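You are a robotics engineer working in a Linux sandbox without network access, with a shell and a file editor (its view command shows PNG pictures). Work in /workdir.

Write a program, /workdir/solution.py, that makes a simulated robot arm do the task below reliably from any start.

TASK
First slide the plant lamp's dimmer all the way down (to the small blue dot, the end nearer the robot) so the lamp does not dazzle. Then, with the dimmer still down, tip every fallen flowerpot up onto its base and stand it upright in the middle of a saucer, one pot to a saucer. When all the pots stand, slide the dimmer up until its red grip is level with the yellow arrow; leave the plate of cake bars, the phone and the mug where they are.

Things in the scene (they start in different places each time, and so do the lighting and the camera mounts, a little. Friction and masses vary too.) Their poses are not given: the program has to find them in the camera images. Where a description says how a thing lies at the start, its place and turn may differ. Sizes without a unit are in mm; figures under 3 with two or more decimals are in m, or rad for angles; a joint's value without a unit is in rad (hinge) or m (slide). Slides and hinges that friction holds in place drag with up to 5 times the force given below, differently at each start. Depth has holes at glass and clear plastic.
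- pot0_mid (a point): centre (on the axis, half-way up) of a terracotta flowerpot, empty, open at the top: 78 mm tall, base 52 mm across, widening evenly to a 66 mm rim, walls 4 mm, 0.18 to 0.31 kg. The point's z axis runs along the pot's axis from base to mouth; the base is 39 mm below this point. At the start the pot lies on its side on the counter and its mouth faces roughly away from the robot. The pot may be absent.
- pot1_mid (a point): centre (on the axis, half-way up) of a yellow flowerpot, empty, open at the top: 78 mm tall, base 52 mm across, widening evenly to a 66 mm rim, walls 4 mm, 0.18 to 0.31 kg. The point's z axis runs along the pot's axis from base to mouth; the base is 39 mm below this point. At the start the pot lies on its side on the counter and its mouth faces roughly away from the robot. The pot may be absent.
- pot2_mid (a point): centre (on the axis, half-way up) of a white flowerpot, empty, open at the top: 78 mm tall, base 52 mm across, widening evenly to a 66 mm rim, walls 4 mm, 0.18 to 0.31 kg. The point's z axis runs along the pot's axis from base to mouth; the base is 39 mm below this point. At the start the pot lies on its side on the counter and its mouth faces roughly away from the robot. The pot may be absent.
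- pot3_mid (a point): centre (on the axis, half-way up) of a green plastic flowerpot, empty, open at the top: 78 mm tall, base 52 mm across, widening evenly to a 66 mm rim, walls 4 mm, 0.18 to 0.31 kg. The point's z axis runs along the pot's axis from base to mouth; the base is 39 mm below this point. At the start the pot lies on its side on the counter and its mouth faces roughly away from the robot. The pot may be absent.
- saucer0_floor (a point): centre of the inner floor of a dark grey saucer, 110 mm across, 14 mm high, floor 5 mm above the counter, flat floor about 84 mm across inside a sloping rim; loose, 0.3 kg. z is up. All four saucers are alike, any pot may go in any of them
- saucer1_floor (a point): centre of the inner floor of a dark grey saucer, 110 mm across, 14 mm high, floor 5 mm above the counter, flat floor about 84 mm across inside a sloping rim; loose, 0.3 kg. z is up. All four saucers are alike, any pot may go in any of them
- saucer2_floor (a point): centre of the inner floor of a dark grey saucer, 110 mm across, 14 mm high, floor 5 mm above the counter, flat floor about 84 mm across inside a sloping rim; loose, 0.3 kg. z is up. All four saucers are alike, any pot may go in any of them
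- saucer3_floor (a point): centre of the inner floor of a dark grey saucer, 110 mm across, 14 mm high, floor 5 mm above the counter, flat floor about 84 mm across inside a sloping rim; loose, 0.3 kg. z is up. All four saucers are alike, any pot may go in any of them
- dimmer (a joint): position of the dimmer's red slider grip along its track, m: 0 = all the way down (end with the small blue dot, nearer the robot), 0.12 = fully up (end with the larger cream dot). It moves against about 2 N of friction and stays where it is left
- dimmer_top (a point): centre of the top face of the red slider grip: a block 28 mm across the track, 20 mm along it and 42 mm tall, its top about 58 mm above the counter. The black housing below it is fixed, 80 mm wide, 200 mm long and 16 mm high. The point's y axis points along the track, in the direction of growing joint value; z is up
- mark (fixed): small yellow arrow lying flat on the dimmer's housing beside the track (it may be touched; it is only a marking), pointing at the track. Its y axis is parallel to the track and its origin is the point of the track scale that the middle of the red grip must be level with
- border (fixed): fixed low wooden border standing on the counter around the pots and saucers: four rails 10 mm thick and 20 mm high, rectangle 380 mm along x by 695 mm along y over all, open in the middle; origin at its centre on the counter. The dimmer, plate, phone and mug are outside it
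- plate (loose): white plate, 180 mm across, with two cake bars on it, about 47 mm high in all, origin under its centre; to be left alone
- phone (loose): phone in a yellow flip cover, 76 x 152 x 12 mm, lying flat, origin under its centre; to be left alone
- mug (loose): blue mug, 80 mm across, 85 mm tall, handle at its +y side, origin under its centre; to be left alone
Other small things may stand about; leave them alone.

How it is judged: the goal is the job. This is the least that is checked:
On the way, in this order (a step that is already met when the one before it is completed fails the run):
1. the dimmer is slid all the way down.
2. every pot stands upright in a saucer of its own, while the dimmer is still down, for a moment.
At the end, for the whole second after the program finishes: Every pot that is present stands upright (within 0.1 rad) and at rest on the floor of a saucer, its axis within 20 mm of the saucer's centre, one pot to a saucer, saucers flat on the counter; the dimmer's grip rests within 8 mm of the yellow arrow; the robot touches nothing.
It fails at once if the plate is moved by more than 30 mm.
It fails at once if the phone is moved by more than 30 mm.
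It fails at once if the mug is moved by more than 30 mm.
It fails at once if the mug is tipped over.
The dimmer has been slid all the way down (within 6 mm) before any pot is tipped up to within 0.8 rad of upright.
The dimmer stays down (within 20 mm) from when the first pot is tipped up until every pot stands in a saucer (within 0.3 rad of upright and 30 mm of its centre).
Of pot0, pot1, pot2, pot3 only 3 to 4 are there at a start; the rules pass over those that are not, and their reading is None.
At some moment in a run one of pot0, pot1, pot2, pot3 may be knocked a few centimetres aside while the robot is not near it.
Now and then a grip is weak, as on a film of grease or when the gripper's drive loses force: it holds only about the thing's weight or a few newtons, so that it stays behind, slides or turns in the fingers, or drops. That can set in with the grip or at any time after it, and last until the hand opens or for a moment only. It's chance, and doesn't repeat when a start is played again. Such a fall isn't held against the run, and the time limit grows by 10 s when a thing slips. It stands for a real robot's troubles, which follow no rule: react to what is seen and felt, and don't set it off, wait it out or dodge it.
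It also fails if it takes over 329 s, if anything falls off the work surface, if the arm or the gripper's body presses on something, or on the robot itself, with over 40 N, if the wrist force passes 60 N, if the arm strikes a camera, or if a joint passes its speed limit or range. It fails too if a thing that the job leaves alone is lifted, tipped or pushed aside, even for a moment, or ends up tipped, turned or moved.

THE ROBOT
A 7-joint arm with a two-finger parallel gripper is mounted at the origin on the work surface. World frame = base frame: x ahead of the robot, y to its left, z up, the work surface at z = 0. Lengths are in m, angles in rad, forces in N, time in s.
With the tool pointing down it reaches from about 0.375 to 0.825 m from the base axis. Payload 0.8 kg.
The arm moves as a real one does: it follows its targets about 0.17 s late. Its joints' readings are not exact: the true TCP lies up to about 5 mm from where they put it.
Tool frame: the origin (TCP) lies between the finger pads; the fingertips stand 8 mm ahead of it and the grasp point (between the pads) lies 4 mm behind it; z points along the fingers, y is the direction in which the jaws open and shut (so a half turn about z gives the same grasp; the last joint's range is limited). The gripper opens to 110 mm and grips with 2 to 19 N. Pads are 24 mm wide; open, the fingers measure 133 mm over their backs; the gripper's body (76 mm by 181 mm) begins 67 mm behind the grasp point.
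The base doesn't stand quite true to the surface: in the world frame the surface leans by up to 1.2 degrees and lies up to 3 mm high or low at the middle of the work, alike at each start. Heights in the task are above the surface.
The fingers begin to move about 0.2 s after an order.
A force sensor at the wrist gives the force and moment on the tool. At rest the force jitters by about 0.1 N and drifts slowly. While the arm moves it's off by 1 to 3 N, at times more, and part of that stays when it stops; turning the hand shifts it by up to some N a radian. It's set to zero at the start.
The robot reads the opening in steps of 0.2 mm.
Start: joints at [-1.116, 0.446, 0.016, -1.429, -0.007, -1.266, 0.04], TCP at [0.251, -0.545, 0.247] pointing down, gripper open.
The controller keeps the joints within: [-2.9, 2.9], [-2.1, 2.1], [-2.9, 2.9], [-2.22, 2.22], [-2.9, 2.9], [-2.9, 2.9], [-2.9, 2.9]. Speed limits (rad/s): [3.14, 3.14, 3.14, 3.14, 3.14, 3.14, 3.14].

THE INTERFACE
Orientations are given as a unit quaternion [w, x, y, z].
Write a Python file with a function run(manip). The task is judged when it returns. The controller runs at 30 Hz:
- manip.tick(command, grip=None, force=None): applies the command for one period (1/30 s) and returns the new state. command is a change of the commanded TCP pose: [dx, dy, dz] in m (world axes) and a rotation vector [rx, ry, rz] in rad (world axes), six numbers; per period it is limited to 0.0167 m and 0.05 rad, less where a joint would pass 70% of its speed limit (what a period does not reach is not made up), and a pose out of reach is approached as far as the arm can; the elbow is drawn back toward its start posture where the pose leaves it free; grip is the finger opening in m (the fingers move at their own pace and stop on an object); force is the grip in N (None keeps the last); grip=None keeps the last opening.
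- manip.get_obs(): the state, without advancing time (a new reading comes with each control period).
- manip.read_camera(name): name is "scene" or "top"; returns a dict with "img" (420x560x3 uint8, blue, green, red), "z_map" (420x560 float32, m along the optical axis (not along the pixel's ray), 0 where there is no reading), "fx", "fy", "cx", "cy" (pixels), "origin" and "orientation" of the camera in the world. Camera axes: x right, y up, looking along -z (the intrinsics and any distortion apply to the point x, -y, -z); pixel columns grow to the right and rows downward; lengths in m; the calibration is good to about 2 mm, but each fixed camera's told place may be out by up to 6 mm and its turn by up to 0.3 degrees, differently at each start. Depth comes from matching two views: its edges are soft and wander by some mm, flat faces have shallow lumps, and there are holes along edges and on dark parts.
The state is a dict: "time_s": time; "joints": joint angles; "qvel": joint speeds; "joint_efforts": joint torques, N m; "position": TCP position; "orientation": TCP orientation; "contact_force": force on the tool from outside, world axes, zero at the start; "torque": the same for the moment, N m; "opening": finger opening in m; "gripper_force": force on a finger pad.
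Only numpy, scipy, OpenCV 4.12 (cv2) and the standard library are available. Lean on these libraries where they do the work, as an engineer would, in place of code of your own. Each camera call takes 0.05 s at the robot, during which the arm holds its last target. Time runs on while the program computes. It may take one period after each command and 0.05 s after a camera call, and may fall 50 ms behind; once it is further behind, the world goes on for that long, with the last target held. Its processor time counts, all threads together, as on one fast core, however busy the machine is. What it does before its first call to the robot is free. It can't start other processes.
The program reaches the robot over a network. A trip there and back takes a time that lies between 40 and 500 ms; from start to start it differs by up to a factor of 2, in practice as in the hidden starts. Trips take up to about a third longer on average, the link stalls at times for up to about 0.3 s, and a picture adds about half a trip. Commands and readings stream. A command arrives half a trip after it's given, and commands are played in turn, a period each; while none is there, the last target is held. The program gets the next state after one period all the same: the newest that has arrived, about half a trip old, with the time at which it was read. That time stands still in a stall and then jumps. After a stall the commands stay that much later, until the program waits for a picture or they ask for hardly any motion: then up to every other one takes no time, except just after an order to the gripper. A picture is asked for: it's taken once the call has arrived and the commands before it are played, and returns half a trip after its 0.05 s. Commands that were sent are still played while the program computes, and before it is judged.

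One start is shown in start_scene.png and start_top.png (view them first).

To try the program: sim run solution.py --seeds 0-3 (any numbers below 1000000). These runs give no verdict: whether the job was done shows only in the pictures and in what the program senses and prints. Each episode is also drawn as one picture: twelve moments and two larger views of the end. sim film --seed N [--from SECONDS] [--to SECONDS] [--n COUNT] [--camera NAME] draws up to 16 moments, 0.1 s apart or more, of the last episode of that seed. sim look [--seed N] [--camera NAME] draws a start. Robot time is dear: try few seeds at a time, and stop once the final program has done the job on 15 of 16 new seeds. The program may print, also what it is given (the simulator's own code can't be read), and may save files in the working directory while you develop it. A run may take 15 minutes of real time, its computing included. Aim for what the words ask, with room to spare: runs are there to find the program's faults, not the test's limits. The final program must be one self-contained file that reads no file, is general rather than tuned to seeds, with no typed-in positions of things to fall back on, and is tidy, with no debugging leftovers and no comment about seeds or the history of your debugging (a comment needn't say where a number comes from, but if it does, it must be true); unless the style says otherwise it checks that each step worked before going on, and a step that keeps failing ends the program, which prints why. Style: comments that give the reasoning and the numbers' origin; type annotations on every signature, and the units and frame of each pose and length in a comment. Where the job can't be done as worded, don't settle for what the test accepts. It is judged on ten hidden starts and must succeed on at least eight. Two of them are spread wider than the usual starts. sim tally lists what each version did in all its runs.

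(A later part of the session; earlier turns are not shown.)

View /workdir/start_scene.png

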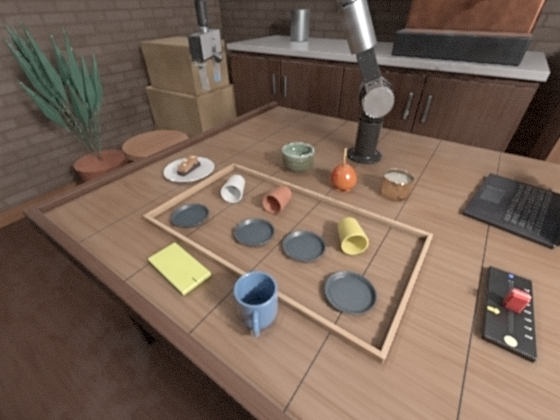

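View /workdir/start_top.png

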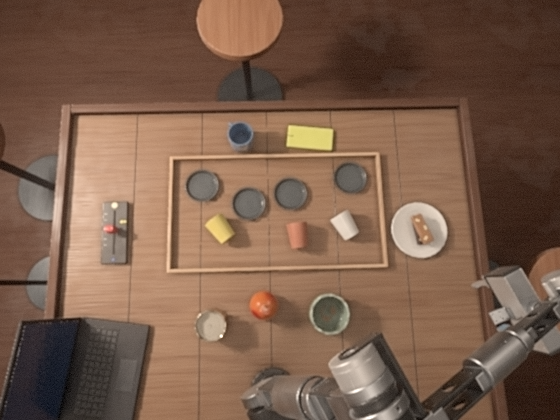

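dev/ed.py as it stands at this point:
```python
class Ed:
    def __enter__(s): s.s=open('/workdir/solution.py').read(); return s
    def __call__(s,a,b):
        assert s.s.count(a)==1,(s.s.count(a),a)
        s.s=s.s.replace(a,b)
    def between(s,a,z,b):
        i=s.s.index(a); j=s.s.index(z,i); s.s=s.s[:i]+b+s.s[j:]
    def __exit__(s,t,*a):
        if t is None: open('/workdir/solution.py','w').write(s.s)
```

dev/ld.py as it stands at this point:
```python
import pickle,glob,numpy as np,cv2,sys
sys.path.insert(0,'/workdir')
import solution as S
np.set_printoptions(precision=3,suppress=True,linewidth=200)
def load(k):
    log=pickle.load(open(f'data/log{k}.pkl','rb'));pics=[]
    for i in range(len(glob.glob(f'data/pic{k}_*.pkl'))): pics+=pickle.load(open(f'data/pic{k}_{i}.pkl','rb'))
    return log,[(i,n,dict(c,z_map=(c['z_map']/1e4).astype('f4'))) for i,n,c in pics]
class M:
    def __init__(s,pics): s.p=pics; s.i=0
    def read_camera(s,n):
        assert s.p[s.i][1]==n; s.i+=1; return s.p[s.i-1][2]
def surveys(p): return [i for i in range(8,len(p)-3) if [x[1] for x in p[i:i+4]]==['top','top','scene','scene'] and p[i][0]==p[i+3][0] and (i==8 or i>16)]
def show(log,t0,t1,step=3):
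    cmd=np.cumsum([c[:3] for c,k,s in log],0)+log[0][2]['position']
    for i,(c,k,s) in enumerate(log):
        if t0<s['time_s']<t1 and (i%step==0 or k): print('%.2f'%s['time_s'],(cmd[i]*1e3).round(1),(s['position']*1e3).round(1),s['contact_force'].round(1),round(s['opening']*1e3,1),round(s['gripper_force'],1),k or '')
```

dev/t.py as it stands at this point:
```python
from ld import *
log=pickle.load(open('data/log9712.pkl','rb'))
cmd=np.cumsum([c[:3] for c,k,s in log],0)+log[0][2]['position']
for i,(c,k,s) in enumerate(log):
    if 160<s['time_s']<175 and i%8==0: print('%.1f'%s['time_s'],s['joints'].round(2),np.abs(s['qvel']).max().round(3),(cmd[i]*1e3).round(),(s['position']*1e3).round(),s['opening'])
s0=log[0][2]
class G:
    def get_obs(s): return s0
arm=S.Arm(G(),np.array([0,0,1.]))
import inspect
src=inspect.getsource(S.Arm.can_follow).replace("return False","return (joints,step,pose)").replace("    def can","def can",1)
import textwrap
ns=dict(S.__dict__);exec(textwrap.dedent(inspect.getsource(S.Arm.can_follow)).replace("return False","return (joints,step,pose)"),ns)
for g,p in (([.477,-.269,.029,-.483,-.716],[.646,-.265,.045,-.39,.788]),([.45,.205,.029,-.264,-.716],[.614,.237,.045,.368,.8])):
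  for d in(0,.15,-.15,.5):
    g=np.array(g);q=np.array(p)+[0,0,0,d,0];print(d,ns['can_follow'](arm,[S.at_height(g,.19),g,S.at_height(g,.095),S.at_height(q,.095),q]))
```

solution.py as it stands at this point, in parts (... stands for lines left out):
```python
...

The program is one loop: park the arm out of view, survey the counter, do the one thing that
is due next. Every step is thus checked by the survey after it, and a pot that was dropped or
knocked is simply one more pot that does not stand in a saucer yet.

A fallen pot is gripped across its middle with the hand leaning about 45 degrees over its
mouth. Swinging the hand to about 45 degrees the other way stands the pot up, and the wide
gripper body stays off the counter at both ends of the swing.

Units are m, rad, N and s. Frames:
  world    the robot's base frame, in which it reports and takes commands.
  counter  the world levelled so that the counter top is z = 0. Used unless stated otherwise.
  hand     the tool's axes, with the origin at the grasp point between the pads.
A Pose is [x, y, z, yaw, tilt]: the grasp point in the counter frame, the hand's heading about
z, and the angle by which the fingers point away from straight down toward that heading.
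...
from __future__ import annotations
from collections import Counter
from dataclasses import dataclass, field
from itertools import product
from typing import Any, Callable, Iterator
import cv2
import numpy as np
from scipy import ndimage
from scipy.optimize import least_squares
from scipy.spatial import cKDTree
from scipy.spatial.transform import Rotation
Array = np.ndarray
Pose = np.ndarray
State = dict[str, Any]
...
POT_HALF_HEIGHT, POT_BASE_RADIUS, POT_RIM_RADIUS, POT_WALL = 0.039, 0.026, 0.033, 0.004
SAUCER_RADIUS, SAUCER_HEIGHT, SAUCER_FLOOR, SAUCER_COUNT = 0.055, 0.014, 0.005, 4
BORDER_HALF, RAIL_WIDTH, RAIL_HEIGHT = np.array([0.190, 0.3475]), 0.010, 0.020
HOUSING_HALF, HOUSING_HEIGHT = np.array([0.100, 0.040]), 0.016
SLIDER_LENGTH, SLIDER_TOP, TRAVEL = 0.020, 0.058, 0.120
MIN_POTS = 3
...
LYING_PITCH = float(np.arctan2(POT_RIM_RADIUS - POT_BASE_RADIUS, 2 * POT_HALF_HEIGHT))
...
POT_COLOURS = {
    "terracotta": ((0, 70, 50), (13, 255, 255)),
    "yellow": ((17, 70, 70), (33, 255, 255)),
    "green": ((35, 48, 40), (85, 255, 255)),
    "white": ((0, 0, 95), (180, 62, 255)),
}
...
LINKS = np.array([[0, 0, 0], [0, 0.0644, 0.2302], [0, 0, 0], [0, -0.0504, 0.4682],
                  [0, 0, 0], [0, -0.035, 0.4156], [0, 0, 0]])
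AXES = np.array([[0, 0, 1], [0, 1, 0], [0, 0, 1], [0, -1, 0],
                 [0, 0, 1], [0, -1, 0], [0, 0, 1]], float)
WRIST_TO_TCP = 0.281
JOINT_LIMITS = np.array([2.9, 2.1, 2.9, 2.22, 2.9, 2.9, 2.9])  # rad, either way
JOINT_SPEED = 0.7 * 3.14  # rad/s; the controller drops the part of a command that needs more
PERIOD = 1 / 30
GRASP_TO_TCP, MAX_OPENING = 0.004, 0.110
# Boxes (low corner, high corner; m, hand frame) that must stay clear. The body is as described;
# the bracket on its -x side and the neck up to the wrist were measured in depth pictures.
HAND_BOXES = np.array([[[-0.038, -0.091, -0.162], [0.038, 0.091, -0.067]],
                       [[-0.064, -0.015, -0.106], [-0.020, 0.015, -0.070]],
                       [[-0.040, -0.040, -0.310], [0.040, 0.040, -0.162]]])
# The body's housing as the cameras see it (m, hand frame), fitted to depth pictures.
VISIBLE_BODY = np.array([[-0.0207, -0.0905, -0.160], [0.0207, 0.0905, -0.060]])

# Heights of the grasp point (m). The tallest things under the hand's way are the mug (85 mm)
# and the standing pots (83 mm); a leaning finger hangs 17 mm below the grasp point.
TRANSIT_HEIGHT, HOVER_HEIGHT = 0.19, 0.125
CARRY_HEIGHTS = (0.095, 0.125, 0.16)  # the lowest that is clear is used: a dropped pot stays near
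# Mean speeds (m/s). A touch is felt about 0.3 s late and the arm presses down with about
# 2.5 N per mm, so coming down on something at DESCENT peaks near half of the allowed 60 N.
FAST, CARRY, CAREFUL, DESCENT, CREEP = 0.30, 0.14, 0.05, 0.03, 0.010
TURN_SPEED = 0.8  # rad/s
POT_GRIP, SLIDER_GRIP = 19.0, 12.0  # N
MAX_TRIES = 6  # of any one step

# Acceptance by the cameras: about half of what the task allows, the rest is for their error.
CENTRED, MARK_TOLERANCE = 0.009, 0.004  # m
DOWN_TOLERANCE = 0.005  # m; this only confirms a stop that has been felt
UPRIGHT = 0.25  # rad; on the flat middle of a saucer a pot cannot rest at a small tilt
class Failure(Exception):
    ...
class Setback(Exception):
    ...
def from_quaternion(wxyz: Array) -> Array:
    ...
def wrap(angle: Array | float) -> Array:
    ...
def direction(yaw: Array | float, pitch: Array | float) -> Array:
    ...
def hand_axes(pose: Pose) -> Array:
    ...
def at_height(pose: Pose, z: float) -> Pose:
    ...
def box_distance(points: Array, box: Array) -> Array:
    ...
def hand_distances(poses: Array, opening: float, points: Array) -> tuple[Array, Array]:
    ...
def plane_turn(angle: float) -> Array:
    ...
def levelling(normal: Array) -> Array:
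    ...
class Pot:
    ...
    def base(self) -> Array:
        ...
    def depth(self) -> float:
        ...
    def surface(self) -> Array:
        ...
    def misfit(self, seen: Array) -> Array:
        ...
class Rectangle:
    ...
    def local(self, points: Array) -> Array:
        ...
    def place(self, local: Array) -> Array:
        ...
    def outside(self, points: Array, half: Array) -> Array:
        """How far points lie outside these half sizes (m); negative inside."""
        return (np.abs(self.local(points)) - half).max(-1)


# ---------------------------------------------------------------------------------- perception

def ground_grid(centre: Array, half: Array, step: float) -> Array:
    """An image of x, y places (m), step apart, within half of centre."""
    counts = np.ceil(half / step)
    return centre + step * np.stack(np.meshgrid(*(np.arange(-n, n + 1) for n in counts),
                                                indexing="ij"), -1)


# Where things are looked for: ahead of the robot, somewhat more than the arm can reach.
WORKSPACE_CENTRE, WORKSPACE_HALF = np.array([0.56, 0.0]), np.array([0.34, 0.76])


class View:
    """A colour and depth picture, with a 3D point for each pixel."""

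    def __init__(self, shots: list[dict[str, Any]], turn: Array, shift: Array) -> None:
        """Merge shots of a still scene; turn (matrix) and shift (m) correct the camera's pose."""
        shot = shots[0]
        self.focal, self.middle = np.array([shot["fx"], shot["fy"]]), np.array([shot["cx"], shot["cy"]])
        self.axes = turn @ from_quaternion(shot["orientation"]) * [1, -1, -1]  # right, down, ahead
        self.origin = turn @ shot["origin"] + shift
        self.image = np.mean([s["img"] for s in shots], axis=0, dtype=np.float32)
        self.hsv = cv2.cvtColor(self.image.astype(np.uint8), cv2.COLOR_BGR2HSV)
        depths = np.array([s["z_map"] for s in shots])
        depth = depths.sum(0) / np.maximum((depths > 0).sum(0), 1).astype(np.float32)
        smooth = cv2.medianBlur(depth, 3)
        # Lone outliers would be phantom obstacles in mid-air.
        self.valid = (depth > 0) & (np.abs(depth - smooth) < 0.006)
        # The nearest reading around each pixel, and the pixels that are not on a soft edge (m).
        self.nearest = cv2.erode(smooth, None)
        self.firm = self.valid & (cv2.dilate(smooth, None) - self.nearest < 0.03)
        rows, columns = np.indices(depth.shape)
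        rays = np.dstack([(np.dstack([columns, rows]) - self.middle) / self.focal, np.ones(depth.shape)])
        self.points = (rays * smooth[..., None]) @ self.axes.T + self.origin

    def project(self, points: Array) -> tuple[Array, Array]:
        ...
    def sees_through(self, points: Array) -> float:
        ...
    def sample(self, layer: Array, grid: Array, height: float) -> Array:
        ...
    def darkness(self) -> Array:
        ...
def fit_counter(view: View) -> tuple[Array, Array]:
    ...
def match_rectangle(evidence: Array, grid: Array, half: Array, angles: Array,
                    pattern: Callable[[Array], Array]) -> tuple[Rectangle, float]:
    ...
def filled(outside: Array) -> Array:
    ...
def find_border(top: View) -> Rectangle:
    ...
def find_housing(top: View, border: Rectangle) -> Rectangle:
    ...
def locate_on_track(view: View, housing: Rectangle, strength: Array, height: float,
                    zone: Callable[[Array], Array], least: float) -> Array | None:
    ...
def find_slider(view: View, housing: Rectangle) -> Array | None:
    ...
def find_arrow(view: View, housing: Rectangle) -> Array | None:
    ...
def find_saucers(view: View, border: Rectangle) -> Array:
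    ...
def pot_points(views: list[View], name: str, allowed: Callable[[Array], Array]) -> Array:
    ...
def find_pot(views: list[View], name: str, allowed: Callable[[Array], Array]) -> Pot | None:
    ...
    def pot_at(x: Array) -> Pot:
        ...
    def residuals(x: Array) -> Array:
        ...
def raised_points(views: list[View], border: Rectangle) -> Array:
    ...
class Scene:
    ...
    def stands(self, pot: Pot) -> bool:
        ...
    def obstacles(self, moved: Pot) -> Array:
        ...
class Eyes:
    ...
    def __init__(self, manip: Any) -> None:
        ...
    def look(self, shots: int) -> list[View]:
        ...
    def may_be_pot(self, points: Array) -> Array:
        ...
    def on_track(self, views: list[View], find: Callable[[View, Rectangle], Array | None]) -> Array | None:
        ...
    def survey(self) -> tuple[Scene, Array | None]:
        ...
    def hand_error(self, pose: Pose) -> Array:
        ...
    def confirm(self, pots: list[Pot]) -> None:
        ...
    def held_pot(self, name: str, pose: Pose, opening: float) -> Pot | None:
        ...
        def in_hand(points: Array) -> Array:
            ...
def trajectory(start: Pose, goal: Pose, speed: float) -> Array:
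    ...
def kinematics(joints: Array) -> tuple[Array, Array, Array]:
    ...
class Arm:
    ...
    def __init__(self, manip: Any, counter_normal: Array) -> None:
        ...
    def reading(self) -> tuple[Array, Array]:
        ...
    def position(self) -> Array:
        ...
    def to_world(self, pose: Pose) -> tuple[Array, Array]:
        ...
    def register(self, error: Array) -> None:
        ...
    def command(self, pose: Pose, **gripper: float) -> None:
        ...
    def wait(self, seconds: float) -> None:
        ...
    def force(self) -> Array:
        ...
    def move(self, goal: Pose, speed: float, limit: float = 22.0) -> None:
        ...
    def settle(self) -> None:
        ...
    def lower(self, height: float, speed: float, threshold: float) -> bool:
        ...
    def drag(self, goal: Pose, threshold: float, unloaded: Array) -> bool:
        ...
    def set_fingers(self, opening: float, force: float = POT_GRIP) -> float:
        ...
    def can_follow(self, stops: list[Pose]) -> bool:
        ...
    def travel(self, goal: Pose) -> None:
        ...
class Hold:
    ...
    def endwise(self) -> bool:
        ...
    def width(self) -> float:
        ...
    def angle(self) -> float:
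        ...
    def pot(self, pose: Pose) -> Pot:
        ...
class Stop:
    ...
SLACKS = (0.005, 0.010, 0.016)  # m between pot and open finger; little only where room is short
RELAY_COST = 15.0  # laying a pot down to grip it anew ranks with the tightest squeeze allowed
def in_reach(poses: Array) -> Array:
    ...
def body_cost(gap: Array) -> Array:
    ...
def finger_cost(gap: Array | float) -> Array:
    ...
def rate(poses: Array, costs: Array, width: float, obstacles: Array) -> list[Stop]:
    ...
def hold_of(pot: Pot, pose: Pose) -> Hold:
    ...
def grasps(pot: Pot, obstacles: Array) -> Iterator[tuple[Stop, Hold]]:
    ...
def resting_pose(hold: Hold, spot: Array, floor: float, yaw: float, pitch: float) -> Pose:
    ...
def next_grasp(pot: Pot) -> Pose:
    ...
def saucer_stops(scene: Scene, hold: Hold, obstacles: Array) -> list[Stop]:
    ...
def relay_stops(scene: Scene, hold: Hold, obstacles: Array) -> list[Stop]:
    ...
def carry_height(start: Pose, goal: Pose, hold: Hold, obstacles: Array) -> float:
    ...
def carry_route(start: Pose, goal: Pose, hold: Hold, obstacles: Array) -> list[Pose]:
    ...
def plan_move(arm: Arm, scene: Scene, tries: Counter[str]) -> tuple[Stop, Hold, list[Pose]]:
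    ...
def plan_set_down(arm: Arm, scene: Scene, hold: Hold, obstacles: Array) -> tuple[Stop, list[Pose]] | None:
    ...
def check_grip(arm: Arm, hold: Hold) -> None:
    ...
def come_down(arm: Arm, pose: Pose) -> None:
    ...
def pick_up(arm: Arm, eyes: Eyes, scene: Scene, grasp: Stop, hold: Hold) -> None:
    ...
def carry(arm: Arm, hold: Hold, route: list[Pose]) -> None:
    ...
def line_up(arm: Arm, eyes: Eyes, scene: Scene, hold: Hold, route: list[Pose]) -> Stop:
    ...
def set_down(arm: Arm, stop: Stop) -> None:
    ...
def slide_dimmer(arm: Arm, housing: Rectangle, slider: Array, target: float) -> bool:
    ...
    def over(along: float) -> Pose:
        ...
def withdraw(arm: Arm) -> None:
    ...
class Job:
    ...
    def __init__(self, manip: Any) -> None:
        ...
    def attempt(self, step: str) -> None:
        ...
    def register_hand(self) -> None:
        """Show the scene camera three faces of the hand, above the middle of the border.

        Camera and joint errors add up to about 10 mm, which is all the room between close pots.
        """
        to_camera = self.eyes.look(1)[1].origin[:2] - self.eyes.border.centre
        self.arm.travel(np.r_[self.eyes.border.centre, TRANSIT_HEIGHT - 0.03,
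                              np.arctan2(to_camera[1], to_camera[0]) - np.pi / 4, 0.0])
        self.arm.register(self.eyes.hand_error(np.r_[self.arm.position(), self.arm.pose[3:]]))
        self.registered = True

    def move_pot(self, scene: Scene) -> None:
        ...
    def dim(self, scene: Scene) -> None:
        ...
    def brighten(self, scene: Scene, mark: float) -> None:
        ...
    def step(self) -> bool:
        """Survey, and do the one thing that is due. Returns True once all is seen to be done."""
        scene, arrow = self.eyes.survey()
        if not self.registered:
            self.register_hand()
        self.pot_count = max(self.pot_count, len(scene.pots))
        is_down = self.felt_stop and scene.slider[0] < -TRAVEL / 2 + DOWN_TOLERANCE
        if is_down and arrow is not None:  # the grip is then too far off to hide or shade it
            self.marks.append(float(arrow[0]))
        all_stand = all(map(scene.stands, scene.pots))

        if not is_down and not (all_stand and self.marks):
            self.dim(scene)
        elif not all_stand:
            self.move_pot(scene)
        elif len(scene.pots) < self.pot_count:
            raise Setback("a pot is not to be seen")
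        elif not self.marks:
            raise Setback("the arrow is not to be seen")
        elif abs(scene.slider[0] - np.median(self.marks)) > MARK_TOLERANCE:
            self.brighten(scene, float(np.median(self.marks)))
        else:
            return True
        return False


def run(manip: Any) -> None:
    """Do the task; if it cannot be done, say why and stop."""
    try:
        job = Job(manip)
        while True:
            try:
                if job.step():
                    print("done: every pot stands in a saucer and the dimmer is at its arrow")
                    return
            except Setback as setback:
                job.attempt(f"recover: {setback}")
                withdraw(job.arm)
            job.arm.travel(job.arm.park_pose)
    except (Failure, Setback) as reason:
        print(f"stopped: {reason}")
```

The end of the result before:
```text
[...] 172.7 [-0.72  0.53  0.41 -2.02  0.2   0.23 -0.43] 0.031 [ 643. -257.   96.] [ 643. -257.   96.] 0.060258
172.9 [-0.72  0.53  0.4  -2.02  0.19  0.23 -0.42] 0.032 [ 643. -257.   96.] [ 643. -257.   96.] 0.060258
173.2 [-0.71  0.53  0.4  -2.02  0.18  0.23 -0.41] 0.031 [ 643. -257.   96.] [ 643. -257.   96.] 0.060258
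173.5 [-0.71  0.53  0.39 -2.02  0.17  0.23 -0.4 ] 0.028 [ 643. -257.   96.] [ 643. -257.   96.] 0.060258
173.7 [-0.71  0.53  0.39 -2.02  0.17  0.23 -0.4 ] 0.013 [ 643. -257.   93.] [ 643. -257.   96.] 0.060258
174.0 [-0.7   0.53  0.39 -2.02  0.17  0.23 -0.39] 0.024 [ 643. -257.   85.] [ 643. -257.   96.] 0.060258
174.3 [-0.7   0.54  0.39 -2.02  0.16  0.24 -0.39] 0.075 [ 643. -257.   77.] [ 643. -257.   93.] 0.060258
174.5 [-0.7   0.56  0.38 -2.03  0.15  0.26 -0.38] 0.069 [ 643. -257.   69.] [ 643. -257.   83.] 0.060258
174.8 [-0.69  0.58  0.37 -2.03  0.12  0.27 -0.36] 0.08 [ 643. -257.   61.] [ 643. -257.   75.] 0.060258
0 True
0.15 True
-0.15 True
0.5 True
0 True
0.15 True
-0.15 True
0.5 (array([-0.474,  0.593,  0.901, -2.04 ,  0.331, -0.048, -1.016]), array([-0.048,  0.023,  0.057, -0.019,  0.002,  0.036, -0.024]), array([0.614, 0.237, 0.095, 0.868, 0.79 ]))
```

```bash
cd /workdir/dev; python3 - <<'E'
from ed import Ed
with Ed() as r:
    r('''                self.command(self.pose)
                tcp, axes = self.reading()
                if (np.linalg.norm(tcp - self.commanded[0]) < 0.003
                        and np.abs(axes - self.commanded[1]).max() < 0.02
                        and np.abs(self.state["qvel"]).max() < 0.03):
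                    return
''','''                self.command(self.pose)
                tcp, axes = self.reading()
                # The hand's own speed (m/s) counts: the elbow may drift on while the hand is still.
                speed = np.linalg.norm(kinematics(self.state["joints"])[2][:3] @ self.state["qvel"])
                if (np.linalg.norm(tcp - self.commanded[0]) < 0.003
                        and np.abs(axes - self.commanded[1]).max() < 0.02 and speed < 0.008):
                    return
''')
    r('''    stops = rate(poses, 3.0 * (options[:, 2] > 0), 2''','''    twist = np.abs(options[:, 0] - np.arctan2(middle[1], middle[0]))
    stops = rate(poses, 3.0 * (options[:, 2] > 0) + 0.5 * twist, 2''')
    r("DOWN_TOLERANCE = 0.005  # m; this only confirms a stop that has been felt",
      "DOWN_TOLERANCE = 0.005  # m; only confirms a stop that was felt, and is doubled if felt twice")
    r('''        self.felt_stop = False  # whether the dimmer's last way down ended against its stop
''','''        self.stops_felt = 0  # how many ways down in a row have ended against the dimmer's stop
''')
    r('''        self.felt_stop = slide_dimmer(self.arm, self.eyes.housing, scene.slider, -TRAVEL / 2 - 0.010)
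''','''        stopped = slide_dimmer(self.arm, self.eyes.housing, scene.slider, -TRAVEL / 2 - 0.010)
        self.stops_felt = self.stops_felt + 1 if stopped else 0
''')
    r('''        is_down = self.felt_stop and scene.slider[0] < -TRAVEL / 2 + DOWN_TOLERANCE
''','''        is_down = self.stops_felt > 0 and (scene.slider[0] + TRAVEL / 2
                                           < DOWN_TOLERANCE * min(self.stops_felt, 2))
''')
E
cd ..; cat > dev/t.py <<'E'
from ld import *
from collections import Counter
log,p=load(9712);m=M(p);e=S.Eyes(m)
class G:
    def get_obs(s): return log[0][2]
arm=S.Arm(G(),e.counter_normal)
i=[i for i in surveys(p) if 145<log[p[i][0]-1][2]['time_s']<155][0];m.i=i;sc,_=e.survey()
cf=S.Arm.can_follow
def c(a,st): r=cf(a,st);print(r,st[1],st[-1]);return r
S.Arm.can_follow=c
g,h,r=S.plan_move(arm,sc,Counter())
pot=[q for q in sc.pots if q.name==h.name][0];ob=sc.obstacles(pot)
for s in sorted(S.saucer_stops(sc,h,ob))[:8]:
    f,b=S.hand_distances(s.pose,.098,ob);print(s,f.min(),b.min(),ob[b.argmin()])
print(S.in_reach(np.array([[.646,-.265,.045,-.39,.788]])))
E
python3 dev/t.py
```

```text
True [ 0.477 -0.269  0.029 -0.482 -0.716] [ 0.646 -0.265  0.048  0.11   0.788]
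Stop(cost=2.240405039093318, pose=array([ 0.646, -0.265,  0.048,  0.11 ,  0.788]), opening=0.098) 0.01707841226505944 0.04411361865455662 [ 0.614 -0.143  0.084]
Stop(cost=2.3858178811289403, pose=array([ 0.646, -0.265,  0.048, -0.24 ,  0.788]), opening=0.098) 0.01706292122598374 0.018563756587904285 [ 0.623 -0.148  0.085]
Stop(cost=3.0404050390933177, pose=array([ 0.646, -0.265,  0.048,  0.51 ,  0.788]), opening=0.098) 0.01706292122598374 0.05230644805617039 [ 0.6   -0.371  0.019]
Stop(cost=4.040405039093318, pose=array([ 0.646, -0.265,  0.048,  1.01 ,  0.788]), opening=0.098) 0.017078412265059434 0.03815721709859409 [ 0.611 -0.362  0.015]
Stop(cost=5.240405039093318, pose=array([ 0.646, -0.265,  0.048,  1.61 ,  0.788]), opening=0.098) 0.017112324175019403 0.03269743705174892 [ 0.651 -0.364  0.02 ]
Stop(cost=6.519088531700538, pose=array([ 0.646, -0.265,  0.048, -0.39 ,  0.788]), opening=0.098) 0.01706292122598374 0.008917229991765918 [ 0.623 -0.148  0.085]
Stop(cost=6.663147233798716, pose=array([ 0.654, -0.267,  0.052, -0.24 ,  0.588]), opening=0.098) 0.021760102835364857 0.019258439313506213 [ 0.623 -0.148  0.085]
Stop(cost=6.690381537539715, pose=array([ 0.651, -0.272,  0.052, -0.89 ,  0.588]), opening=0.098) 0.021681582290173 0.02599166132724593 [ 0.653 -0.143  0.085]
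[ True]
```

```bash
cd /workdir/dev; python3 - <<'E'
from ed import Ed
with Ed() as r:
    r('''        scene, arrow = self.eyes.survey()
''','''        if self.registered:  # before that, the arm has not left its start
            self.arm.travel(self.arm.park_pose)
        scene, arrow = self.eyes.survey()
''')
    r('''            job.arm.travel(job.arm.park_pose)
''','')
    r('"""Survey, and do the one thing that is due. Returns True once all is seen to be done."""','"""Park, survey, and do the one thing that is due. Returns True once all is seen done."""')
    r("# The body's housing as the cameras see it (m, hand frame), fitted to depth pictures.","# The body as the cameras see it (m, hand frame); sides and back are fitted to depth pictures.")
    r("so coming down on something at DESCENT peaks near half of the allowed 60 N.","so coming down on something at DESCENT should stay near half the allowed 60 N.")
    r('''        self.focal, self.middle = np.array([shot["fx"], shot["fy"]]), np.array([shot["cx"], shot["cy"]])
''','''        self.focal = np.array([shot["fx"], shot["fy"]])
        self.middle = np.array([shot["cx"], shot["cy"]])
''')
    r('''def ground_grid(''','''def ground_grid(''')
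    r('''# Where things are looked for: ahead of the robot, somewhat more than the arm can reach.
WORKSPACE_CENTRE, WORKSPACE_HALF = np.array([0.56, 0.0]), np.array([0.34, 0.76])


''','')
    r('''GRASP_TO_TCP, MAX_OPENING = 0.004, 0.110
''','''GRASP_TO_TCP, MAX_OPENING = 0.004, 0.110
# Where things are looked for (x, y in m): the arm's reach ahead of the base, and a little more.
WORKSPACE_CENTRE, WORKSPACE_HALF = np.array([0.56, 0.0]), np.array([0.34, 0.76])
''')
    r('''gripper body stays off the counter at both ends of the swing.
''','''gripper body stays off the counter at both ends of the swing. A pot for which that does not
work (it touches another, faces the robot, is upside down) is first laid on a free spot.
''')
    r('''        self.arm.travel(np.r_[self.eyes.border.centre, TRANSIT''','''        self.arm.travel(np.r_[self.eyes.border.centre, TRANSIT''')
    r('''        if not self.registered:
            self.register_hand()
''','''        if not self.registered:
            self.register_hand()
''')
    r('''        if self.registered:  # before that, the arm has not left its start
            self.arm.travel''','''        if not np.allclose(self.arm.pose, self.arm.park_pose):
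            self.arm.travel''')
E
cd ..; cat > dev/t.py <<'E'
from ld import *
log,p=load(9712)
print(max(np.linalg.norm(S.kinematics(s['joints'])[0]-s['position']) for c,k,s in log[::20]))
for k in(9712,181):
    log,p=load(k);m=M(p);e=S.Eyes(m);m.i=2;v=e.look(3)[0]
    b,_,r=cv2.split(cv2.GaussianBlur(v.image,(3,3),.7));t=(r-b)/(r+b+1);w=v.valid&(abs(v.points[...,2])<.004);W=t/np.median(t[w])+.5*r/np.median(r[w])
    sa=S.find_saucers(v,e.border);d=np.linalg.norm(v.points[...,None,:2]-sa,axis=-1).min(-1)
    print(np.percentile(W[w&(d>.065)&(e.border.outside(v.points,S.BORDER_HALF)<.2)],[.5,2,50]),np.median(W[d<.04]),np.median(W[e.housing.outside(v.points,S.HOUSING_HALF)<-.005]))
E
python3 dev/t.py; awk 'length>110{print FILENAME":"FNR": "length}' solution.py; sed -n '1,100p;/^class Eyes/,/^# -* planning/p' solution.py
```

```text
0.00016677220845845924
[1.275 1.342 1.509] 0.5920676 0.81860507
[1.271 1.371 1.517] 0.51067823 0.8567074
solution.py:722: 115
solution.py:747: 112
solution.py:942: 111
"""Dim the plant lamp, stand the fallen flowerpots in the saucers, set the lamp to its mark.

The program is one loop: park the arm out of view, survey the counter, do the one thing that
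is due next. Every step is thus checked by the survey after it, and a pot that was dropped or
knocked is simply one more pot that does not stand in a saucer yet.

A fallen pot is gripped across its middle with the hand leaning about 45 degrees over its
mouth. Swinging the hand to about 45 degrees the other way stands the pot up, and the wide
gripper body stays off the counter at both ends of the swing. A pot for which that does not
work (it touches another, faces the robot, is upside down) is first laid on a free spot.

Units are m, rad, N and s. Frames:
  world    the robot's base frame, in which it reports and takes commands.
  counter  the world levelled so that the counter top is z = 0. Used unless stated otherwise.
  hand     the tool's axes, with the origin at the grasp point between the pads.
A Pose is [x, y, z, yaw, tilt]: the grasp point in the counter frame, the hand's heading about
z, and the angle by which the fingers point away from straight down toward that heading.
The jaws always open horizontally, across the heading.
"""
from __future__ import annotations

from collections import Counter
from dataclasses import dataclass, field
from itertools import product
from typing import Any, Callable, Iterator

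import cv2
import numpy as np
from scipy import ndimage
from scipy.optimize import least_squares
from scipy.spatial import cKDTree
from scipy.spatial.transform import Rotation

Array = np.ndarray
Pose = np.ndarray
State = dict[str, Any]

cv2.setNumThreads(1)  # the time of all threads is charged to the run, so more gain nothing

# Sizes of the things (m), from the task description.
POT_HALF_HEIGHT, POT_BASE_RADIUS, POT_RIM_RADIUS, POT_WALL = 0.039, 0.026, 0.033, 0.004
SAUCER_RADIUS, SAUCER_HEIGHT, SAUCER_FLOOR, SAUCER_COUNT = 0.055, 0.014, 0.005, 4
BORDER_HALF, RAIL_WIDTH, RAIL_HEIGHT = np.array([0.190, 0.3475]), 0.010, 0.020
HOUSING_HALF, HOUSING_HEIGHT = np.array([0.100, 0.040]), 0.016
SLIDER_LENGTH, SLIDER_TOP, TRAVEL = 0.020, 0.058, 0.120
MIN_POTS = 3
# A cone lying on its side raises its axis by its taper (rad).
LYING_PITCH = float(np.arctan2(POT_RIM_RADIUS - POT_BASE_RADIUS, 2 * POT_HALF_HEIGHT))
# Pot colours as OpenCV (hue, saturation, value) bounds around what the two cameras showed.
POT_COLOURS = {
    "terracotta": ((0, 70, 50), (13, 255, 255)),
    "yellow": ((17, 70, 70), (33, 255, 255)),
    "green": ((35, 48, 40), (85, 255, 255)),
    "white": ((0, 0, 95), (180, 62, 255)),
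}

# The arm (m): offset from each joint to the next, and the joints' axes. Fitted to logged joint
# angles and TCP poses, which they reproduce to 0.1 mm.
LINKS = np.array([[0, 0, 0], [0, 0.0644, 0.2302], [0, 0, 0], [0, -0.0504, 0.4682],
                  [0, 0, 0], [0, -0.035, 0.4156], [0, 0, 0]])
AXES = np.array([[0, 0, 1], [0, 1, 0], [0, 0, 1], [0, -1, 0],
                 [0, 0, 1], [0, -1, 0], [0, 0, 1]], float)
WRIST_TO_TCP = 0.281
JOINT_LIMITS = np.array([2.9, 2.1, 2.9, 2.22, 2.9, 2.9, 2.9])  # rad, either way
JOINT_SPEED = 0.7 * 3.14  # rad/s; the controller drops the part of a command that needs more
PERIOD = 1 / 30
GRASP_TO_TCP, MAX_OPENING = 0.004, 0.110
# Where things are looked for (x, y in m): the arm's reach ahead of the base, and a little more.
WORKSPACE_CENTRE, WORKSPACE_HALF = np.array([0.56, 0.0]), np.array([0.34, 0.76])
# Boxes (low corner, high corner; m, hand frame) that must stay clear. The body is as described;
# the bracket on its -x side and the neck up to the wrist were measured in depth pictures.
HAND_BOXES = np.array([[[-0.038, -0.091, -0.162], [0.038, 0.091, -0.067]],
                       [[-0.064, -0.015, -0.106], [-0.020, 0.015, -0.070]],
                       [[-0.040, -0.040, -0.310], [0.040, 0.040, -0.162]]])
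# The body as the cameras see it (m, hand frame); sides and back are fitted to depth pictures.
VISIBLE_BODY = np.array([[-0.0207, -0.0905, -0.160], [0.0207, 0.0905, -0.060]])

# Heights of the grasp point (m). The tallest things under the hand's way are the mug (85 mm)
# and the standing pots (83 mm); a leaning finger hangs 17 mm below the grasp point.
TRANSIT_HEIGHT, HOVER_HEIGHT = 0.19, 0.125
CARRY_HEIGHTS = (0.095, 0.125, 0.16)  # the lowest that is clear is used: a dropped pot stays near
# Mean speeds (m/s). A touch is felt about 0.3 s late and the arm presses down with about
# 2.5 N per mm, so coming down on something at DESCENT should stay near half the allowed 60 N.
FAST, CARRY, CAREFUL, DESCENT, CREEP = 0.30, 0.14, 0.05, 0.03, 0.010
TURN_SPEED = 0.8  # rad/s
POT_GRIP, SLIDER_GRIP = 19.0, 12.0  # N
MAX_TRIES = 6  # of any one step

# Acceptance by the cameras: about half of what the task allows, the rest is for their error.
CENTRED, MARK_TOLERANCE = 0.009, 0.004  # m
DOWN_TOLERANCE = 0.005  # m; only confirms a stop that was felt, and is doubled if felt twice
UPRIGHT = 0.25  # rad; on the flat middle of a saucer a pot cannot rest at a small tilt


class Failure(Exception):
    """The job cannot go on; the message says why."""


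class Setback(Exception):
    """A step went wrong, but may be tried again after a new survey."""
class Eyes:
    """The two cameras, levelled on the counter and registered to each other."""

    def __init__(self, manip: Any) -> None:
        """Calibrate, and find the fixed things. The arm must be out of view, as at the start."""
        self.manip = manip
        self.corrections = {name: (np.eye(3), np.zeros(3)) for name in ("top", "scene")}
        normals = []
        for name, view in zip(self.corrections, self.look(1)):
            normal, point = fit_counter(view)
            turn = levelling(normal)
            self.corrections[name] = (turn, np.r_[point[:2], 0] - turn @ point)
            normals.append(normal)
        self.counter_normal = np.mean(normals, axis=0)  # world frame

        top, scene = self.look(3)
        self.border = find_border(top)
        self.housing = find_housing(top, self.border)
        from_top, from_scene = find_saucers(top, self.border), find_saucers(scene, self.border)
        gaps = (from_top[:, None] - from_scene).reshape(-1, 2)
        gaps = gaps[np.linalg.norm(gaps, axis=1) < 0.03]
        if len(gaps) < 2:
            raise Failure("the two cameras do not show the same saucers")
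        turn, shift = self.corrections["scene"]
        self.corrections["scene"] = (turn, shift + np.r_[np.median(gaps, axis=0), 0])

        # What stands outside the border now is never taken for a pot, whatever its colour.
        others = raised_points([top, scene], self.border)
        self.bystanders = cKDTree(others[(self.border.outside(others, BORDER_HALF) > 0.01)
                                         & (others[:, 2] > RAIL_HEIGHT + 0.005)])

    def look(self, shots: int) -> list[View]:
        """The top and the scene view, each averaged over some shots against the noise."""
        return [View([self.manip.read_camera(name) for _ in range(shots)], *correction)
                for name, correction in self.corrections.items()]

    def may_be_pot(self, points: Array) -> Array:
        """Which points (m) lie where a pot that is not in the hand can be."""
        near = (self.border.outside(points, BORDER_HALF) < 0.14) & (points[:, 2] < 0.10)
        near &= self.housing.outside(points, HOUSING_HALF) > 0  # the red grip is close to terracotta
        near[near] = self.bystanders.query(points[near])[0] > 0.015
        return near

    def on_track(self, views: list[View], find: Callable[[View, Rectangle], Array | None]) -> Array | None:
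        """A part of the dimmer (m, housing axes), averaged over the cameras that show it."""
        finds = [place for view in views if (place := find(view, self.housing)) is not None]
        return np.mean(finds, axis=0) if finds else None

    def survey(self) -> tuple[Scene, Array | None]:
        """The scene, and the arrow (m, housing axes) if it shows. The arm must be parked."""
        views = self.look(2)
        pots: list[Pot] = []
        # Glare or shade can show a part of one pot in another's colour: the larger part wins.
        for name in sorted(POT_COLOURS, key=lambda name: -len(pot_points(views, name, self.may_be_pot))):
            pot = find_pot(views, name, self.may_be_pot)
            if pot and all(np.linalg.norm(pot.centre - other.centre) > POT_RIM_RADIUS for other in pots):
                pots.append(pot)
        saucers, slider = find_saucers(views[0], self.border), self.on_track(views, find_slider)
        if slider is None or len(saucers) == 0:
            raise Setback("the dimmer's grip or the saucers are not to be seen")
        clutter = raised_points(views, self.border)
        for pot in pots:  # the model replaces the pot's own points
            clutter = clutter[cKDTree(pot.surface()).query(clutter)[0] > 0.015]
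            clutter = clutter[np.linalg.norm(clutter - pot.centre, axis=1) > POT_HALF_HEIGHT]
        # Soft depth edges leave thin trails of points behind things; real surfaces are denser.
        clutter = clutter[cKDTree(clutter).query_ball_point(clutter, 0.014, return_length=True) > 5]
        rim = SAUCER_RADIUS * direction(np.arange(0, 2 * np.pi, 0.15), 0.0)  # too thin for the depth
        # What is to be left alone gets a wider berth: it is taken to be 12 mm nearer and taller.
        tall = clutter[(self.border.outside(clutter, BORDER_HALF) > 0.01) & (clutter[:, 2] > 0.03)]
        inward = np.c_[self.border.centre - tall[:, :2], np.zeros(len(tall))]
        berth = tall + 0.012 * (inward / np.linalg.norm(inward, axis=1, keepdims=True) + [0, 0, 1])
        clutter = np.vstack([clutter, berth, *(rim + [x, y, SAUCER_HEIGHT] for x, y in saucers)])
        return Scene(self.border, pots, saucers, clutter, slider), self.on_track(views, find_arrow)

    def hand_error(self, pose: Pose) -> Array:
        """Where the scene camera sees the hand, less where the joints put it (m)."""
        view, axes = self.look(2)[1], hand_axes(pose)
        local = (view.points[view.valid] - pose[:3]) @ axes
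        # The body's upper corners only: the neck, the bracket and the fingers are not in the box.
        local = local[(box_distance(local, VISIBLE_BODY) < 0.022)
                      & (np.abs(local[:, 1]) > 0.04) & (local[:, 2] < -0.095)]
        if len(local) < 200:
            raise Failure("the scene camera does not see the hand")
        fit = least_squares(lambda error: box_distance(local - error, VISIBLE_BODY), np.zeros(3),
                            loss="soft_l1", f_scale=0.001, x_scale=0.01)
        return axes @ fit.x

    def confirm(self, pots: list[Pot]) -> None:
        """Raise a Setback if a pot, as far as the arm leaves it in view, has been knocked aside."""
        views = self.look(1)
        for pot in pots:
            seen = pot_points(views, pot.name, self.may_be_pot)
            if len(seen) > 100 and np.mean(pot.misfit(seen) < 0.005) < 0.7:
                raise Setback(f"the {pot.name} pot has moved since the survey")

    def held_pot(self, name: str, pose: Pose, opening: float) -> Pot | None:
        """The pot between the fingers of a hand at pose, if enough of it shows."""
        def in_hand(points: Array) -> Array:
            """Which points (m) are near the grasp point but not on the hand."""
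            fingers, body = hand_distances(pose, opening, points)
            return (np.linalg.norm(points - pose[:3], axis=1) < 0.075) & (fingers > 0.005) & (body > 0)

        return find_pot(self.look(1), name, in_hand)


# -------------------------------------------------------------------------------------- motion

def trajectory(start: Pose, goal: Pose, speed: float) -> Array:
    """One pose per period from start to goal, on an arc about the base, at a mean speed (m/s)."""
    ends = np.array([[np.hypot(*p[:2]), np.arctan2(p[1], p[0]), *p[2:]] for p in (start, goal)])
    change = ends[1] - ends[0]
    length = np.linalg.norm(change[:3] * [1, ends[:, 0].mean(), 1])
    # Leaning outward straightens the wrist, and a straight wrist cannot follow a change of
    # heading without a wide swing of the elbow. So a lean outward ends last or is undone first.
    pace = np.ones(5)
    if max(start[4], goal[4]) > 0.3 and abs(change[4]) > 0.3:
        pace[slice(0, 4) if change[4] > 0 else 4] = 1.4
    duration = max(length * pace[0] / speed, np.linalg.norm(change[3:] * pace[3:]) / TURN_SPEED, 0.2)
    share = np.minimum(np.linspace(0, 1, int(duration / PERIOD) + 2)[1:, None] * pace, 1)
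    radius, azimuth, *rest = (ends[0] + change * share ** 2 * (3 - 2 * share)).T
    return np.column_stack([radius * np.cos(azimuth), radius * np.sin(azimuth), *rest])


def kinematics(joints: Array) -> tuple[Array, Array, Array]:
    """TCP position (m), rotation matrix and Jacobian for these joint angles, in the world frame."""
    turn, origins, axes = np.eye(3), [np.zeros(3)], []
    for link, axis, angle in zip(LINKS, AXES, joints):
        origins.append(origins[-1] + turn @ link)
        axes.append(turn @ axis)
        turn = turn @ cv2.Rodrigues(axis * angle)[0]
    tcp = origins[-1] + WRIST_TO_TCP * turn[:, 2]
    return tcp, turn * [-1, -1, 1], np.c_[np.cross(axes, tcp - origins[1:]), axes].T


class Arm:
    """Moves the hand through counter-frame poses."""

    def __init__(self, manip: Any, counter_normal: Array) -> None:
        """counter_normal is the counter's upward direction in the world frame."""
        self.manip = manip
        self.state: State = manip.get_obs()
        self.rest_joints = np.array(self.state["joints"])
        # world = turn @ counter + shift (m); the shift is refined once the hand has been seen.
        self.turn = levelling(counter_normal).T
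        self.shift = (np.eye(3) - self.turn) @ np.r_[WORKSPACE_CENTRE, 0]
        self.commanded = self.reading()  # world frame
        heading = self.turn.T @ self.commanded[1][:, 0]
        self.pose: Pose = np.r_[self.position(), np.arctan2(heading[1], heading[0]), 0.0]
        self.park_pose = self.pose.copy()  # the start leaves both cameras a free view

    def reading(self) -> tuple[Array, Array]:
        """The reported TCP position (m) and rotation matrix, world frame."""
        return np.array(self.state["position"]), from_quaternion(self.state["orientation"])

    def position(self) -> Array:
        """The reported grasp point (m)."""
        tcp, axes = self.reading()
        return (tcp - GRASP_TO_TCP * axes[:, 2] - self.shift) @ self.turn

    def to_world(self, pose: Pose) -> tuple[Array, Array]:
        """TCP position (m) and rotation matrix of a pose, world frame."""
        axes = self.turn @ hand_axes(pose)
        return self.turn @ pose[:3] + self.shift + GRASP_TO_TCP * axes[:, 2], axes

    def register(self, error: Array) -> None:
        """Allow from now on for the hand being seen error (m) away from its reported place."""
        self.shift = self.shift - self.turn @ error
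        self.pose = self.pose + np.r_[error, 0, 0]

    def command(self, pose: Pose, **gripper: float) -> None:
        """Aim at pose for one period."""
        tcp, axes = self.to_world(pose)
        turn = Rotation.from_matrix(axes @ self.commanded[1].T).as_rotvec()
        self.state = self.manip.tick(np.r_[tcp - self.commanded[0], turn], **gripper)
        self.commanded, self.pose = (tcp, axes), pose

    def wait(self, seconds: float) -> None:
        """Hold the pose."""
        for _ in range(round(seconds / PERIOD)):
            self.command(self.pose)

    def force(self) -> Array:
        """Wrist force (N, world axes), averaged over three periods at rest."""
        readings = []
        for _ in range(3):
            self.command(self.pose)
            readings.append(self.state["contact_force"])
        return np.mean(readings, axis=0)

    def move(self, goal: Pose, speed: float, limit: float = 22.0) -> None:
        """Go to goal; back off and raise a Setback if the wrist force changes by limit (N)."""
        before = np.array(self.state["contact_force"])
        passed = [self.pose]
        for pose in trajectory(self.pose, goal, speed):
            self.command(pose)
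            passed.append(pose)
            if np.linalg.norm(self.state["contact_force"] - before) > limit:
                for earlier in passed[::-1][1:16]:  # undo half a second, more than the lag
                    self.command(earlier)
                raise Setback("the hand ran into something")

    def settle(self) -> None:
        """Wait in free space until the hand has arrived, making up any motion that was dropped."""
        for _ in range(3):
            for _ in range(round(1.5 / PERIOD)):  # longer than lag, trip and a stall together
                self.command(self.pose)
                tcp, axes = self.reading()
                # The hand's own speed (m/s) counts: the elbow may drift on while the hand is still.
                speed = np.linalg.norm(kinematics(self.state["joints"])[2][:3] @ self.state["qvel"])
                if (np.linalg.norm(tcp - self.commanded[0]) < 0.003
                        and np.abs(axes - self.commanded[1]).max() < 0.02 and speed < 0.008):
                    return
            # Feed the missing motion in over one second, on top of the unchanged aim.
            missing = np.r_[self.commanded[0] - tcp,
                            Rotation.from_matrix(self.commanded[1] @ axes.T).as_rotvec()]
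            for _ in range(30):
                self.state = self.manip.tick(missing / 30)
        raise Setback("the hand does not reach its pose")

    def lower(self, height: float, speed: float, threshold: float) -> bool:
        """Go straight down to height (m) at speed (m/s), unless borne up with threshold (N).

        Returns whether it touched; the hand then stays where it is.
        """
        before, pressed = self.force()[2], 0
        # It lingers at the bottom for 0.3 s, since the readings are that late.
        for z in np.arange(self.pose[2], height - speed * 0.3, -speed * PERIOD):
            self.command(at_height(self.pose, max(z, height)))
            pressed = pressed + 1 if self.state["contact_force"][2] - before > threshold else 0
            if pressed == 2:  # one reading alone may be noise
                self.command(at_height(self.pose, np.clip(self.position()[2], self.pose[2], self.pose[2] + 0.015)))
                return True
        return False

    def drag(self, goal: Pose, threshold: float, unloaded: Array) -> bool:
        """Pull a held thing along a line to goal, or until it resists with threshold (N).

        unloaded is the wrist force (N) from before it was gripped. Returns whether it resisted.
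        The arm gives about 1 mm per N, so the aim has to be led on past the goal.
        """
        way = goal[:3] - self.position()
        way[2] = 0
        way /= np.linalg.norm(way)
        # The last 10 mm go in small steps, so as neither to overshoot nor to ram a stop.
        if (goal[:3] - self.pose[:3]) @ way > 0.010:
            self.move(goal - np.r_[0.010 * way, 0, 0], CAREFUL, limit=threshold + 10)
        resisted = False
        for _ in range(12):
            self.wait(0.4)
            resisted = (unloaded - self.force()) @ way > threshold
            missing = (goal[:3] - self.position()) @ way
            if resisted or missing < 0.001:
                break
            self.move(self.pose + np.r_[min(missing, 0.005) * way, 0, 0], CAREFUL)
        # Take the lead back, or the hand would spring forward as it lets go.
        self.move(self.pose - np.r_[((self.pose[:3] - self.position()) @ way) * way, 0, 0], CAREFUL, limit=35.0)
        return bool(resisted)

    def set_fingers(self, opening: float, force: float = POT_GRIP) -> float:
        """Order an opening (m), wait until the fingers stop, and return the opening they have."""
        self.command(self.pose, grip=opening, force=force)
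        self.wait(0.5)  # they start 0.2 s after the order, which takes up to a trip
        readings: dict[float, float] = {}
        for _ in range(round(2.5 / PERIOD)):
            self.command(self.pose)
            readings[self.state["time_s"]] = self.state["opening"]  # a stall repeats one reading
            latest = list(readings.values())[-6:]
            done = abs(latest[-1] - opening) < 0.001 or self.state["gripper_force"] > 1.0
            if len(latest) == 6 and np.ptp(latest) < 0.0005 and done:
                break
        return self.state["opening"]

    def can_follow(self, stops: list[Pose]) -> bool:
        """Whether the joints can take the hand from where it is through these poses.

        Imitates the controller: least joint motion, and a slow pull on the elbow toward its
        start posture (about 2% a period in logged moves).
        """
        joints, stride = np.array(self.state["joints"]), 4
        for start, goal in zip([self.pose, *stops], stops):
            for pose in trajectory(start, goal, CARRY)[::-stride][::-1]:
                tcp, axes, jacobian = kinematics(joints)
                aim, aim_axes = self.to_world(pose)
                error = np.r_[aim - tcp, cv2.Rodrigues(aim_axes @ axes.T)[0].ravel()]
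                inverse = jacobian.T @ np.linalg.inv(jacobian @ jacobian.T + 1e-5 * np.eye(6))
                pull = 0.02 * stride * (self.rest_joints - joints) * [0, 1, 1, 1, 1, 1, 0]
                step = inverse @ (error - jacobian @ pull) + pull
                joints = joints + step
                if (np.abs(step).max() > JOINT_SPEED * PERIOD * stride
                        or (np.abs(joints) > JOINT_LIMITS - 0.04).any()
                        or abs(joints[2]) > 0.9):  # the elbow would hang far out to the side
                    return False
        return True

    def travel(self, goal: Pose) -> None:
        """Take the empty hand to goal over the top of everything."""
        if self.pose[2] < TRANSIT_HEIGHT - 0.03:
            self.move(at_height(self.pose, TRANSIT_HEIGHT), CARRY)
        self.move(at_height(goal, max(goal[2], TRANSIT_HEIGHT)), FAST)
        self.move(goal, CARRY)
        self.settle()


# ------------------------------------------------------------------------------------ planning
```

```bash
cd /workdir/dev; python3 - <<'E'
from ed import Ed
with Ed() as r:
    r("which they reproduce to 0.1 mm","which they reproduce to 0.2 mm")
    r("on plain wood, about 1.2 in shadow or glare, and below 0.9 on housing and saucers.","on plain wood, hardly below 1.25 anywhere on it, and below 0.9 on housing and saucers.")
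    r("The tallest things under the hand's way","The tallest things in the hand's way")
    r('''                self.command(at_height(self.pose, np.clip(self.position()[2], self.pose[2], self.pose[2] + 0.015)))
''','''                lead = np.clip(self.position()[2] - self.pose[2], 0, 0.015)  # would go on pressing
                self.command(at_height(self.pose, self.pose[2] + lead))
''')
    r('''        self.move(self.pose - np.r_[((self.pose[:3] - self.position()) @ way) * way, 0, 0], CAREFUL, limit=35.0)
''','''        lead = (self.pose[:3] - self.position()) @ way
        self.move(self.pose - np.r_[lead * way, 0, 0], CAREFUL, limit=35.0)
''')
    r('''        blocking = sum(min(float(body_cost(hand_distances(next_grasp(pot), 0.0, standing.surface())[1].min())),
                           RELAY_COST) for pot in others if not scene.stands(pot))
''','''        gaps = [hand_distances(next_grasp(pot), 0.0, standing.surface())[1].min() for pot in waiting]
        blocking = np.minimum(body_cost(np.array(gaps)), RELAY_COST).sum()
''')
    r("    others = [pot for pot in scene.pots if pot.name != hold.name]\n","    waiting = [pot for pot in scene.pots if pot.name != hold.name and not scene.stands(pot)]\n")
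    r('''        stopped = slide_dimmer(self.arm, self.eyes.housing, scene.slider, -TRAVEL / 2 - 0.010)
''','''        beyond = min(scene.slider[0], -TRAVEL / 2) - 0.010
        stopped = slide_dimmer(self.arm, self.eyes.housing, scene.slider, beyond)
''')
    r('''"""Come down over the pot, if''','''"""Come down over the pot, if''')
    r('''        if plan is None:
            raise Setback(f"the {hold.name} pot has turned''','''        if plan is None:
            raise Setback(f"the {hold.name} pot has turned''')
    r('''def resting_pose(hold: Hold, spot: Array, floor: float, yaw: float, pitch: float) -> Pose:
    """The pose that rests the held pot, its axis at yaw and pitch, on a floor (m) at spot (x, y).
''','''def resting_pose(hold: Hold, spot: Array, floor: float, yaw: float, pitch: float) -> Pose:
    """The pose with this yaw that rests the held pot, at this pitch (rad), on a floor at spot (m).
''')
    r('''        print(f"{self.arm.state['time_s']:5.1f} s: {step}")
''','''        print(f"{self.arm.state['time_s']:5.1f} s: {step}")
''')
    r('''        else:
            return True
        return False
''','''        else:
            worst = max(np.linalg.norm(scene.saucers - pot.centre[:2], axis=1).min() for pot in scene.pots)
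            print(f"done: {len(scene.pots)} pots stand within {1000 * worst:.0f} mm of a saucer's middle, "
                  f"the grip {1000 * abs(scene.slider[0] - np.median(self.marks)):.1f} mm from the arrow")
            return True
        return False
''')
    r('''                    print("done: every pot stands in a saucer and the dimmer is at its arrow")
''','')
E
cd ..; sim run solution.py --seeds 100-105
```

```text
seed 100: ran (106.21 s, 4.38 s of it while the program computed)
  peaks (forces smoothed over 0.04 s; joint_speed as a share of its limit): {'wrist_N': 19.25, 'joint_speed': 0.51}
  printed:
      5.9 s: slide the dimmer down
     23.9 s: move the green pot
     43.7 s: move the terracotta pot
     64.9 s: move the white pot
     85.0 s: slide the dimmer to the arrow
    done: 3 pots stand within 5 mm of a saucer's middle, the grip 2.1 mm from the arrow
seed 101: ran (105.16 s, 4.05 s of it while the program computed)
  peaks (forces smoothed over 0.04 s; joint_speed as a share of its limit): {'wrist_N': 24.83, 'joint_speed': 0.48}
  printed:
      6.1 s: slide the dimmer down
     23.7 s: move the green pot
     45.6 s: move the yellow pot
     64.3 s: move the white pot
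     83.4 s: slide the dimmer to the arrow
    done: 3 pots stand within 4 mm of a saucer's middle, the grip 1.0 mm from the arrow
seed 102: ran (108.03 s, 4.79 s of it while the program computed)
  peaks (forces smoothed over 0.04 s; joint_speed as a share of its limit): {'wrist_N': 26.94, 'joint_speed': 0.51}
  printed:
      6.2 s: slide the dimmer down
     23.2 s: move the terracotta pot
     44.2 s: move the white pot
     63.7 s: move the yellow pot
     86.2 s: slide the dimmer to the arrow
    done: 3 pots stand within 2 mm of a saucer's middle, the grip 0.1 mm from the arrow
seed 103: ran (114.12 s, 5.98 s of it while the program computed)
  peaks (forces smoothed over 0.04 s; joint_speed as a share of its limit): {'wrist_N': 24.72, 'joint_speed': 0.5}
  printed:
      6.4 s: slide the dimmer down
     23.7 s: move the white pot
     27.8 s: recover: the white pot has moved since the survey
     31.7 s: move the green pot
     53.4 s: move the yellow pot
     73.7 s: move the white pot
     91.5 s: slide the dimmer to the arrow
    done: 3 pots stand within 3 mm of a saucer's middle, the grip 2.8 mm from the arrow
seed 104: ran (126.18 s, 4.63 s of it while the program computed)
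  peaks (forces smoothed over 0.04 s; joint_speed as a share of its limit): {'wrist_N': 23.12, 'joint_speed': 0.51}
  printed:
      5.8 s: slide the dimmer down
     23.7 s: slide the dimmer down
     42.8 s: move the green pot
     64.8 s: move the white pot
     84.9 s: move the yellow pot
    104.7 s: slide the dimmer to the arrow
    done: 3 pots stand within 2 mm of a saucer's middle, the grip 1.9 mm from the arrow
seed 105: ran (131.37 s, 6.17 s of it while the program computed)
  peaks (forces smoothed over 0.04 s; joint_speed as a share of its limit): {'wrist_N': 27.67, 'joint_speed': 0.48}
  printed:
      6.0 s: slide the dimmer down
     24.8 s: move the terracotta pot
     45.5 s: move the yellow pot
     67.4 s: move the green pot
     87.8 s: move the white pot
    108.8 s: slide the dimmer to the arrow
    done: 4 pots stand within 2 mm of a saucer's middle, the grip 1.6 mm from the arrow
seed 100 drawn, picture: /workdir/pics/film_27_100.png
seed 101 drawn, picture: /workdir/pics/film_27_101.png
seed 102 drawn, picture: /workdir/pics/film_27_102.png
seed 103 drawn, picture: /workdir/pics/film_27_103.png
seed 104 drawn, picture: /workdir/pics/film_27_104.png
seed 105 drawn, picture: /workdir/pics/film_27_105.png
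6 run
```

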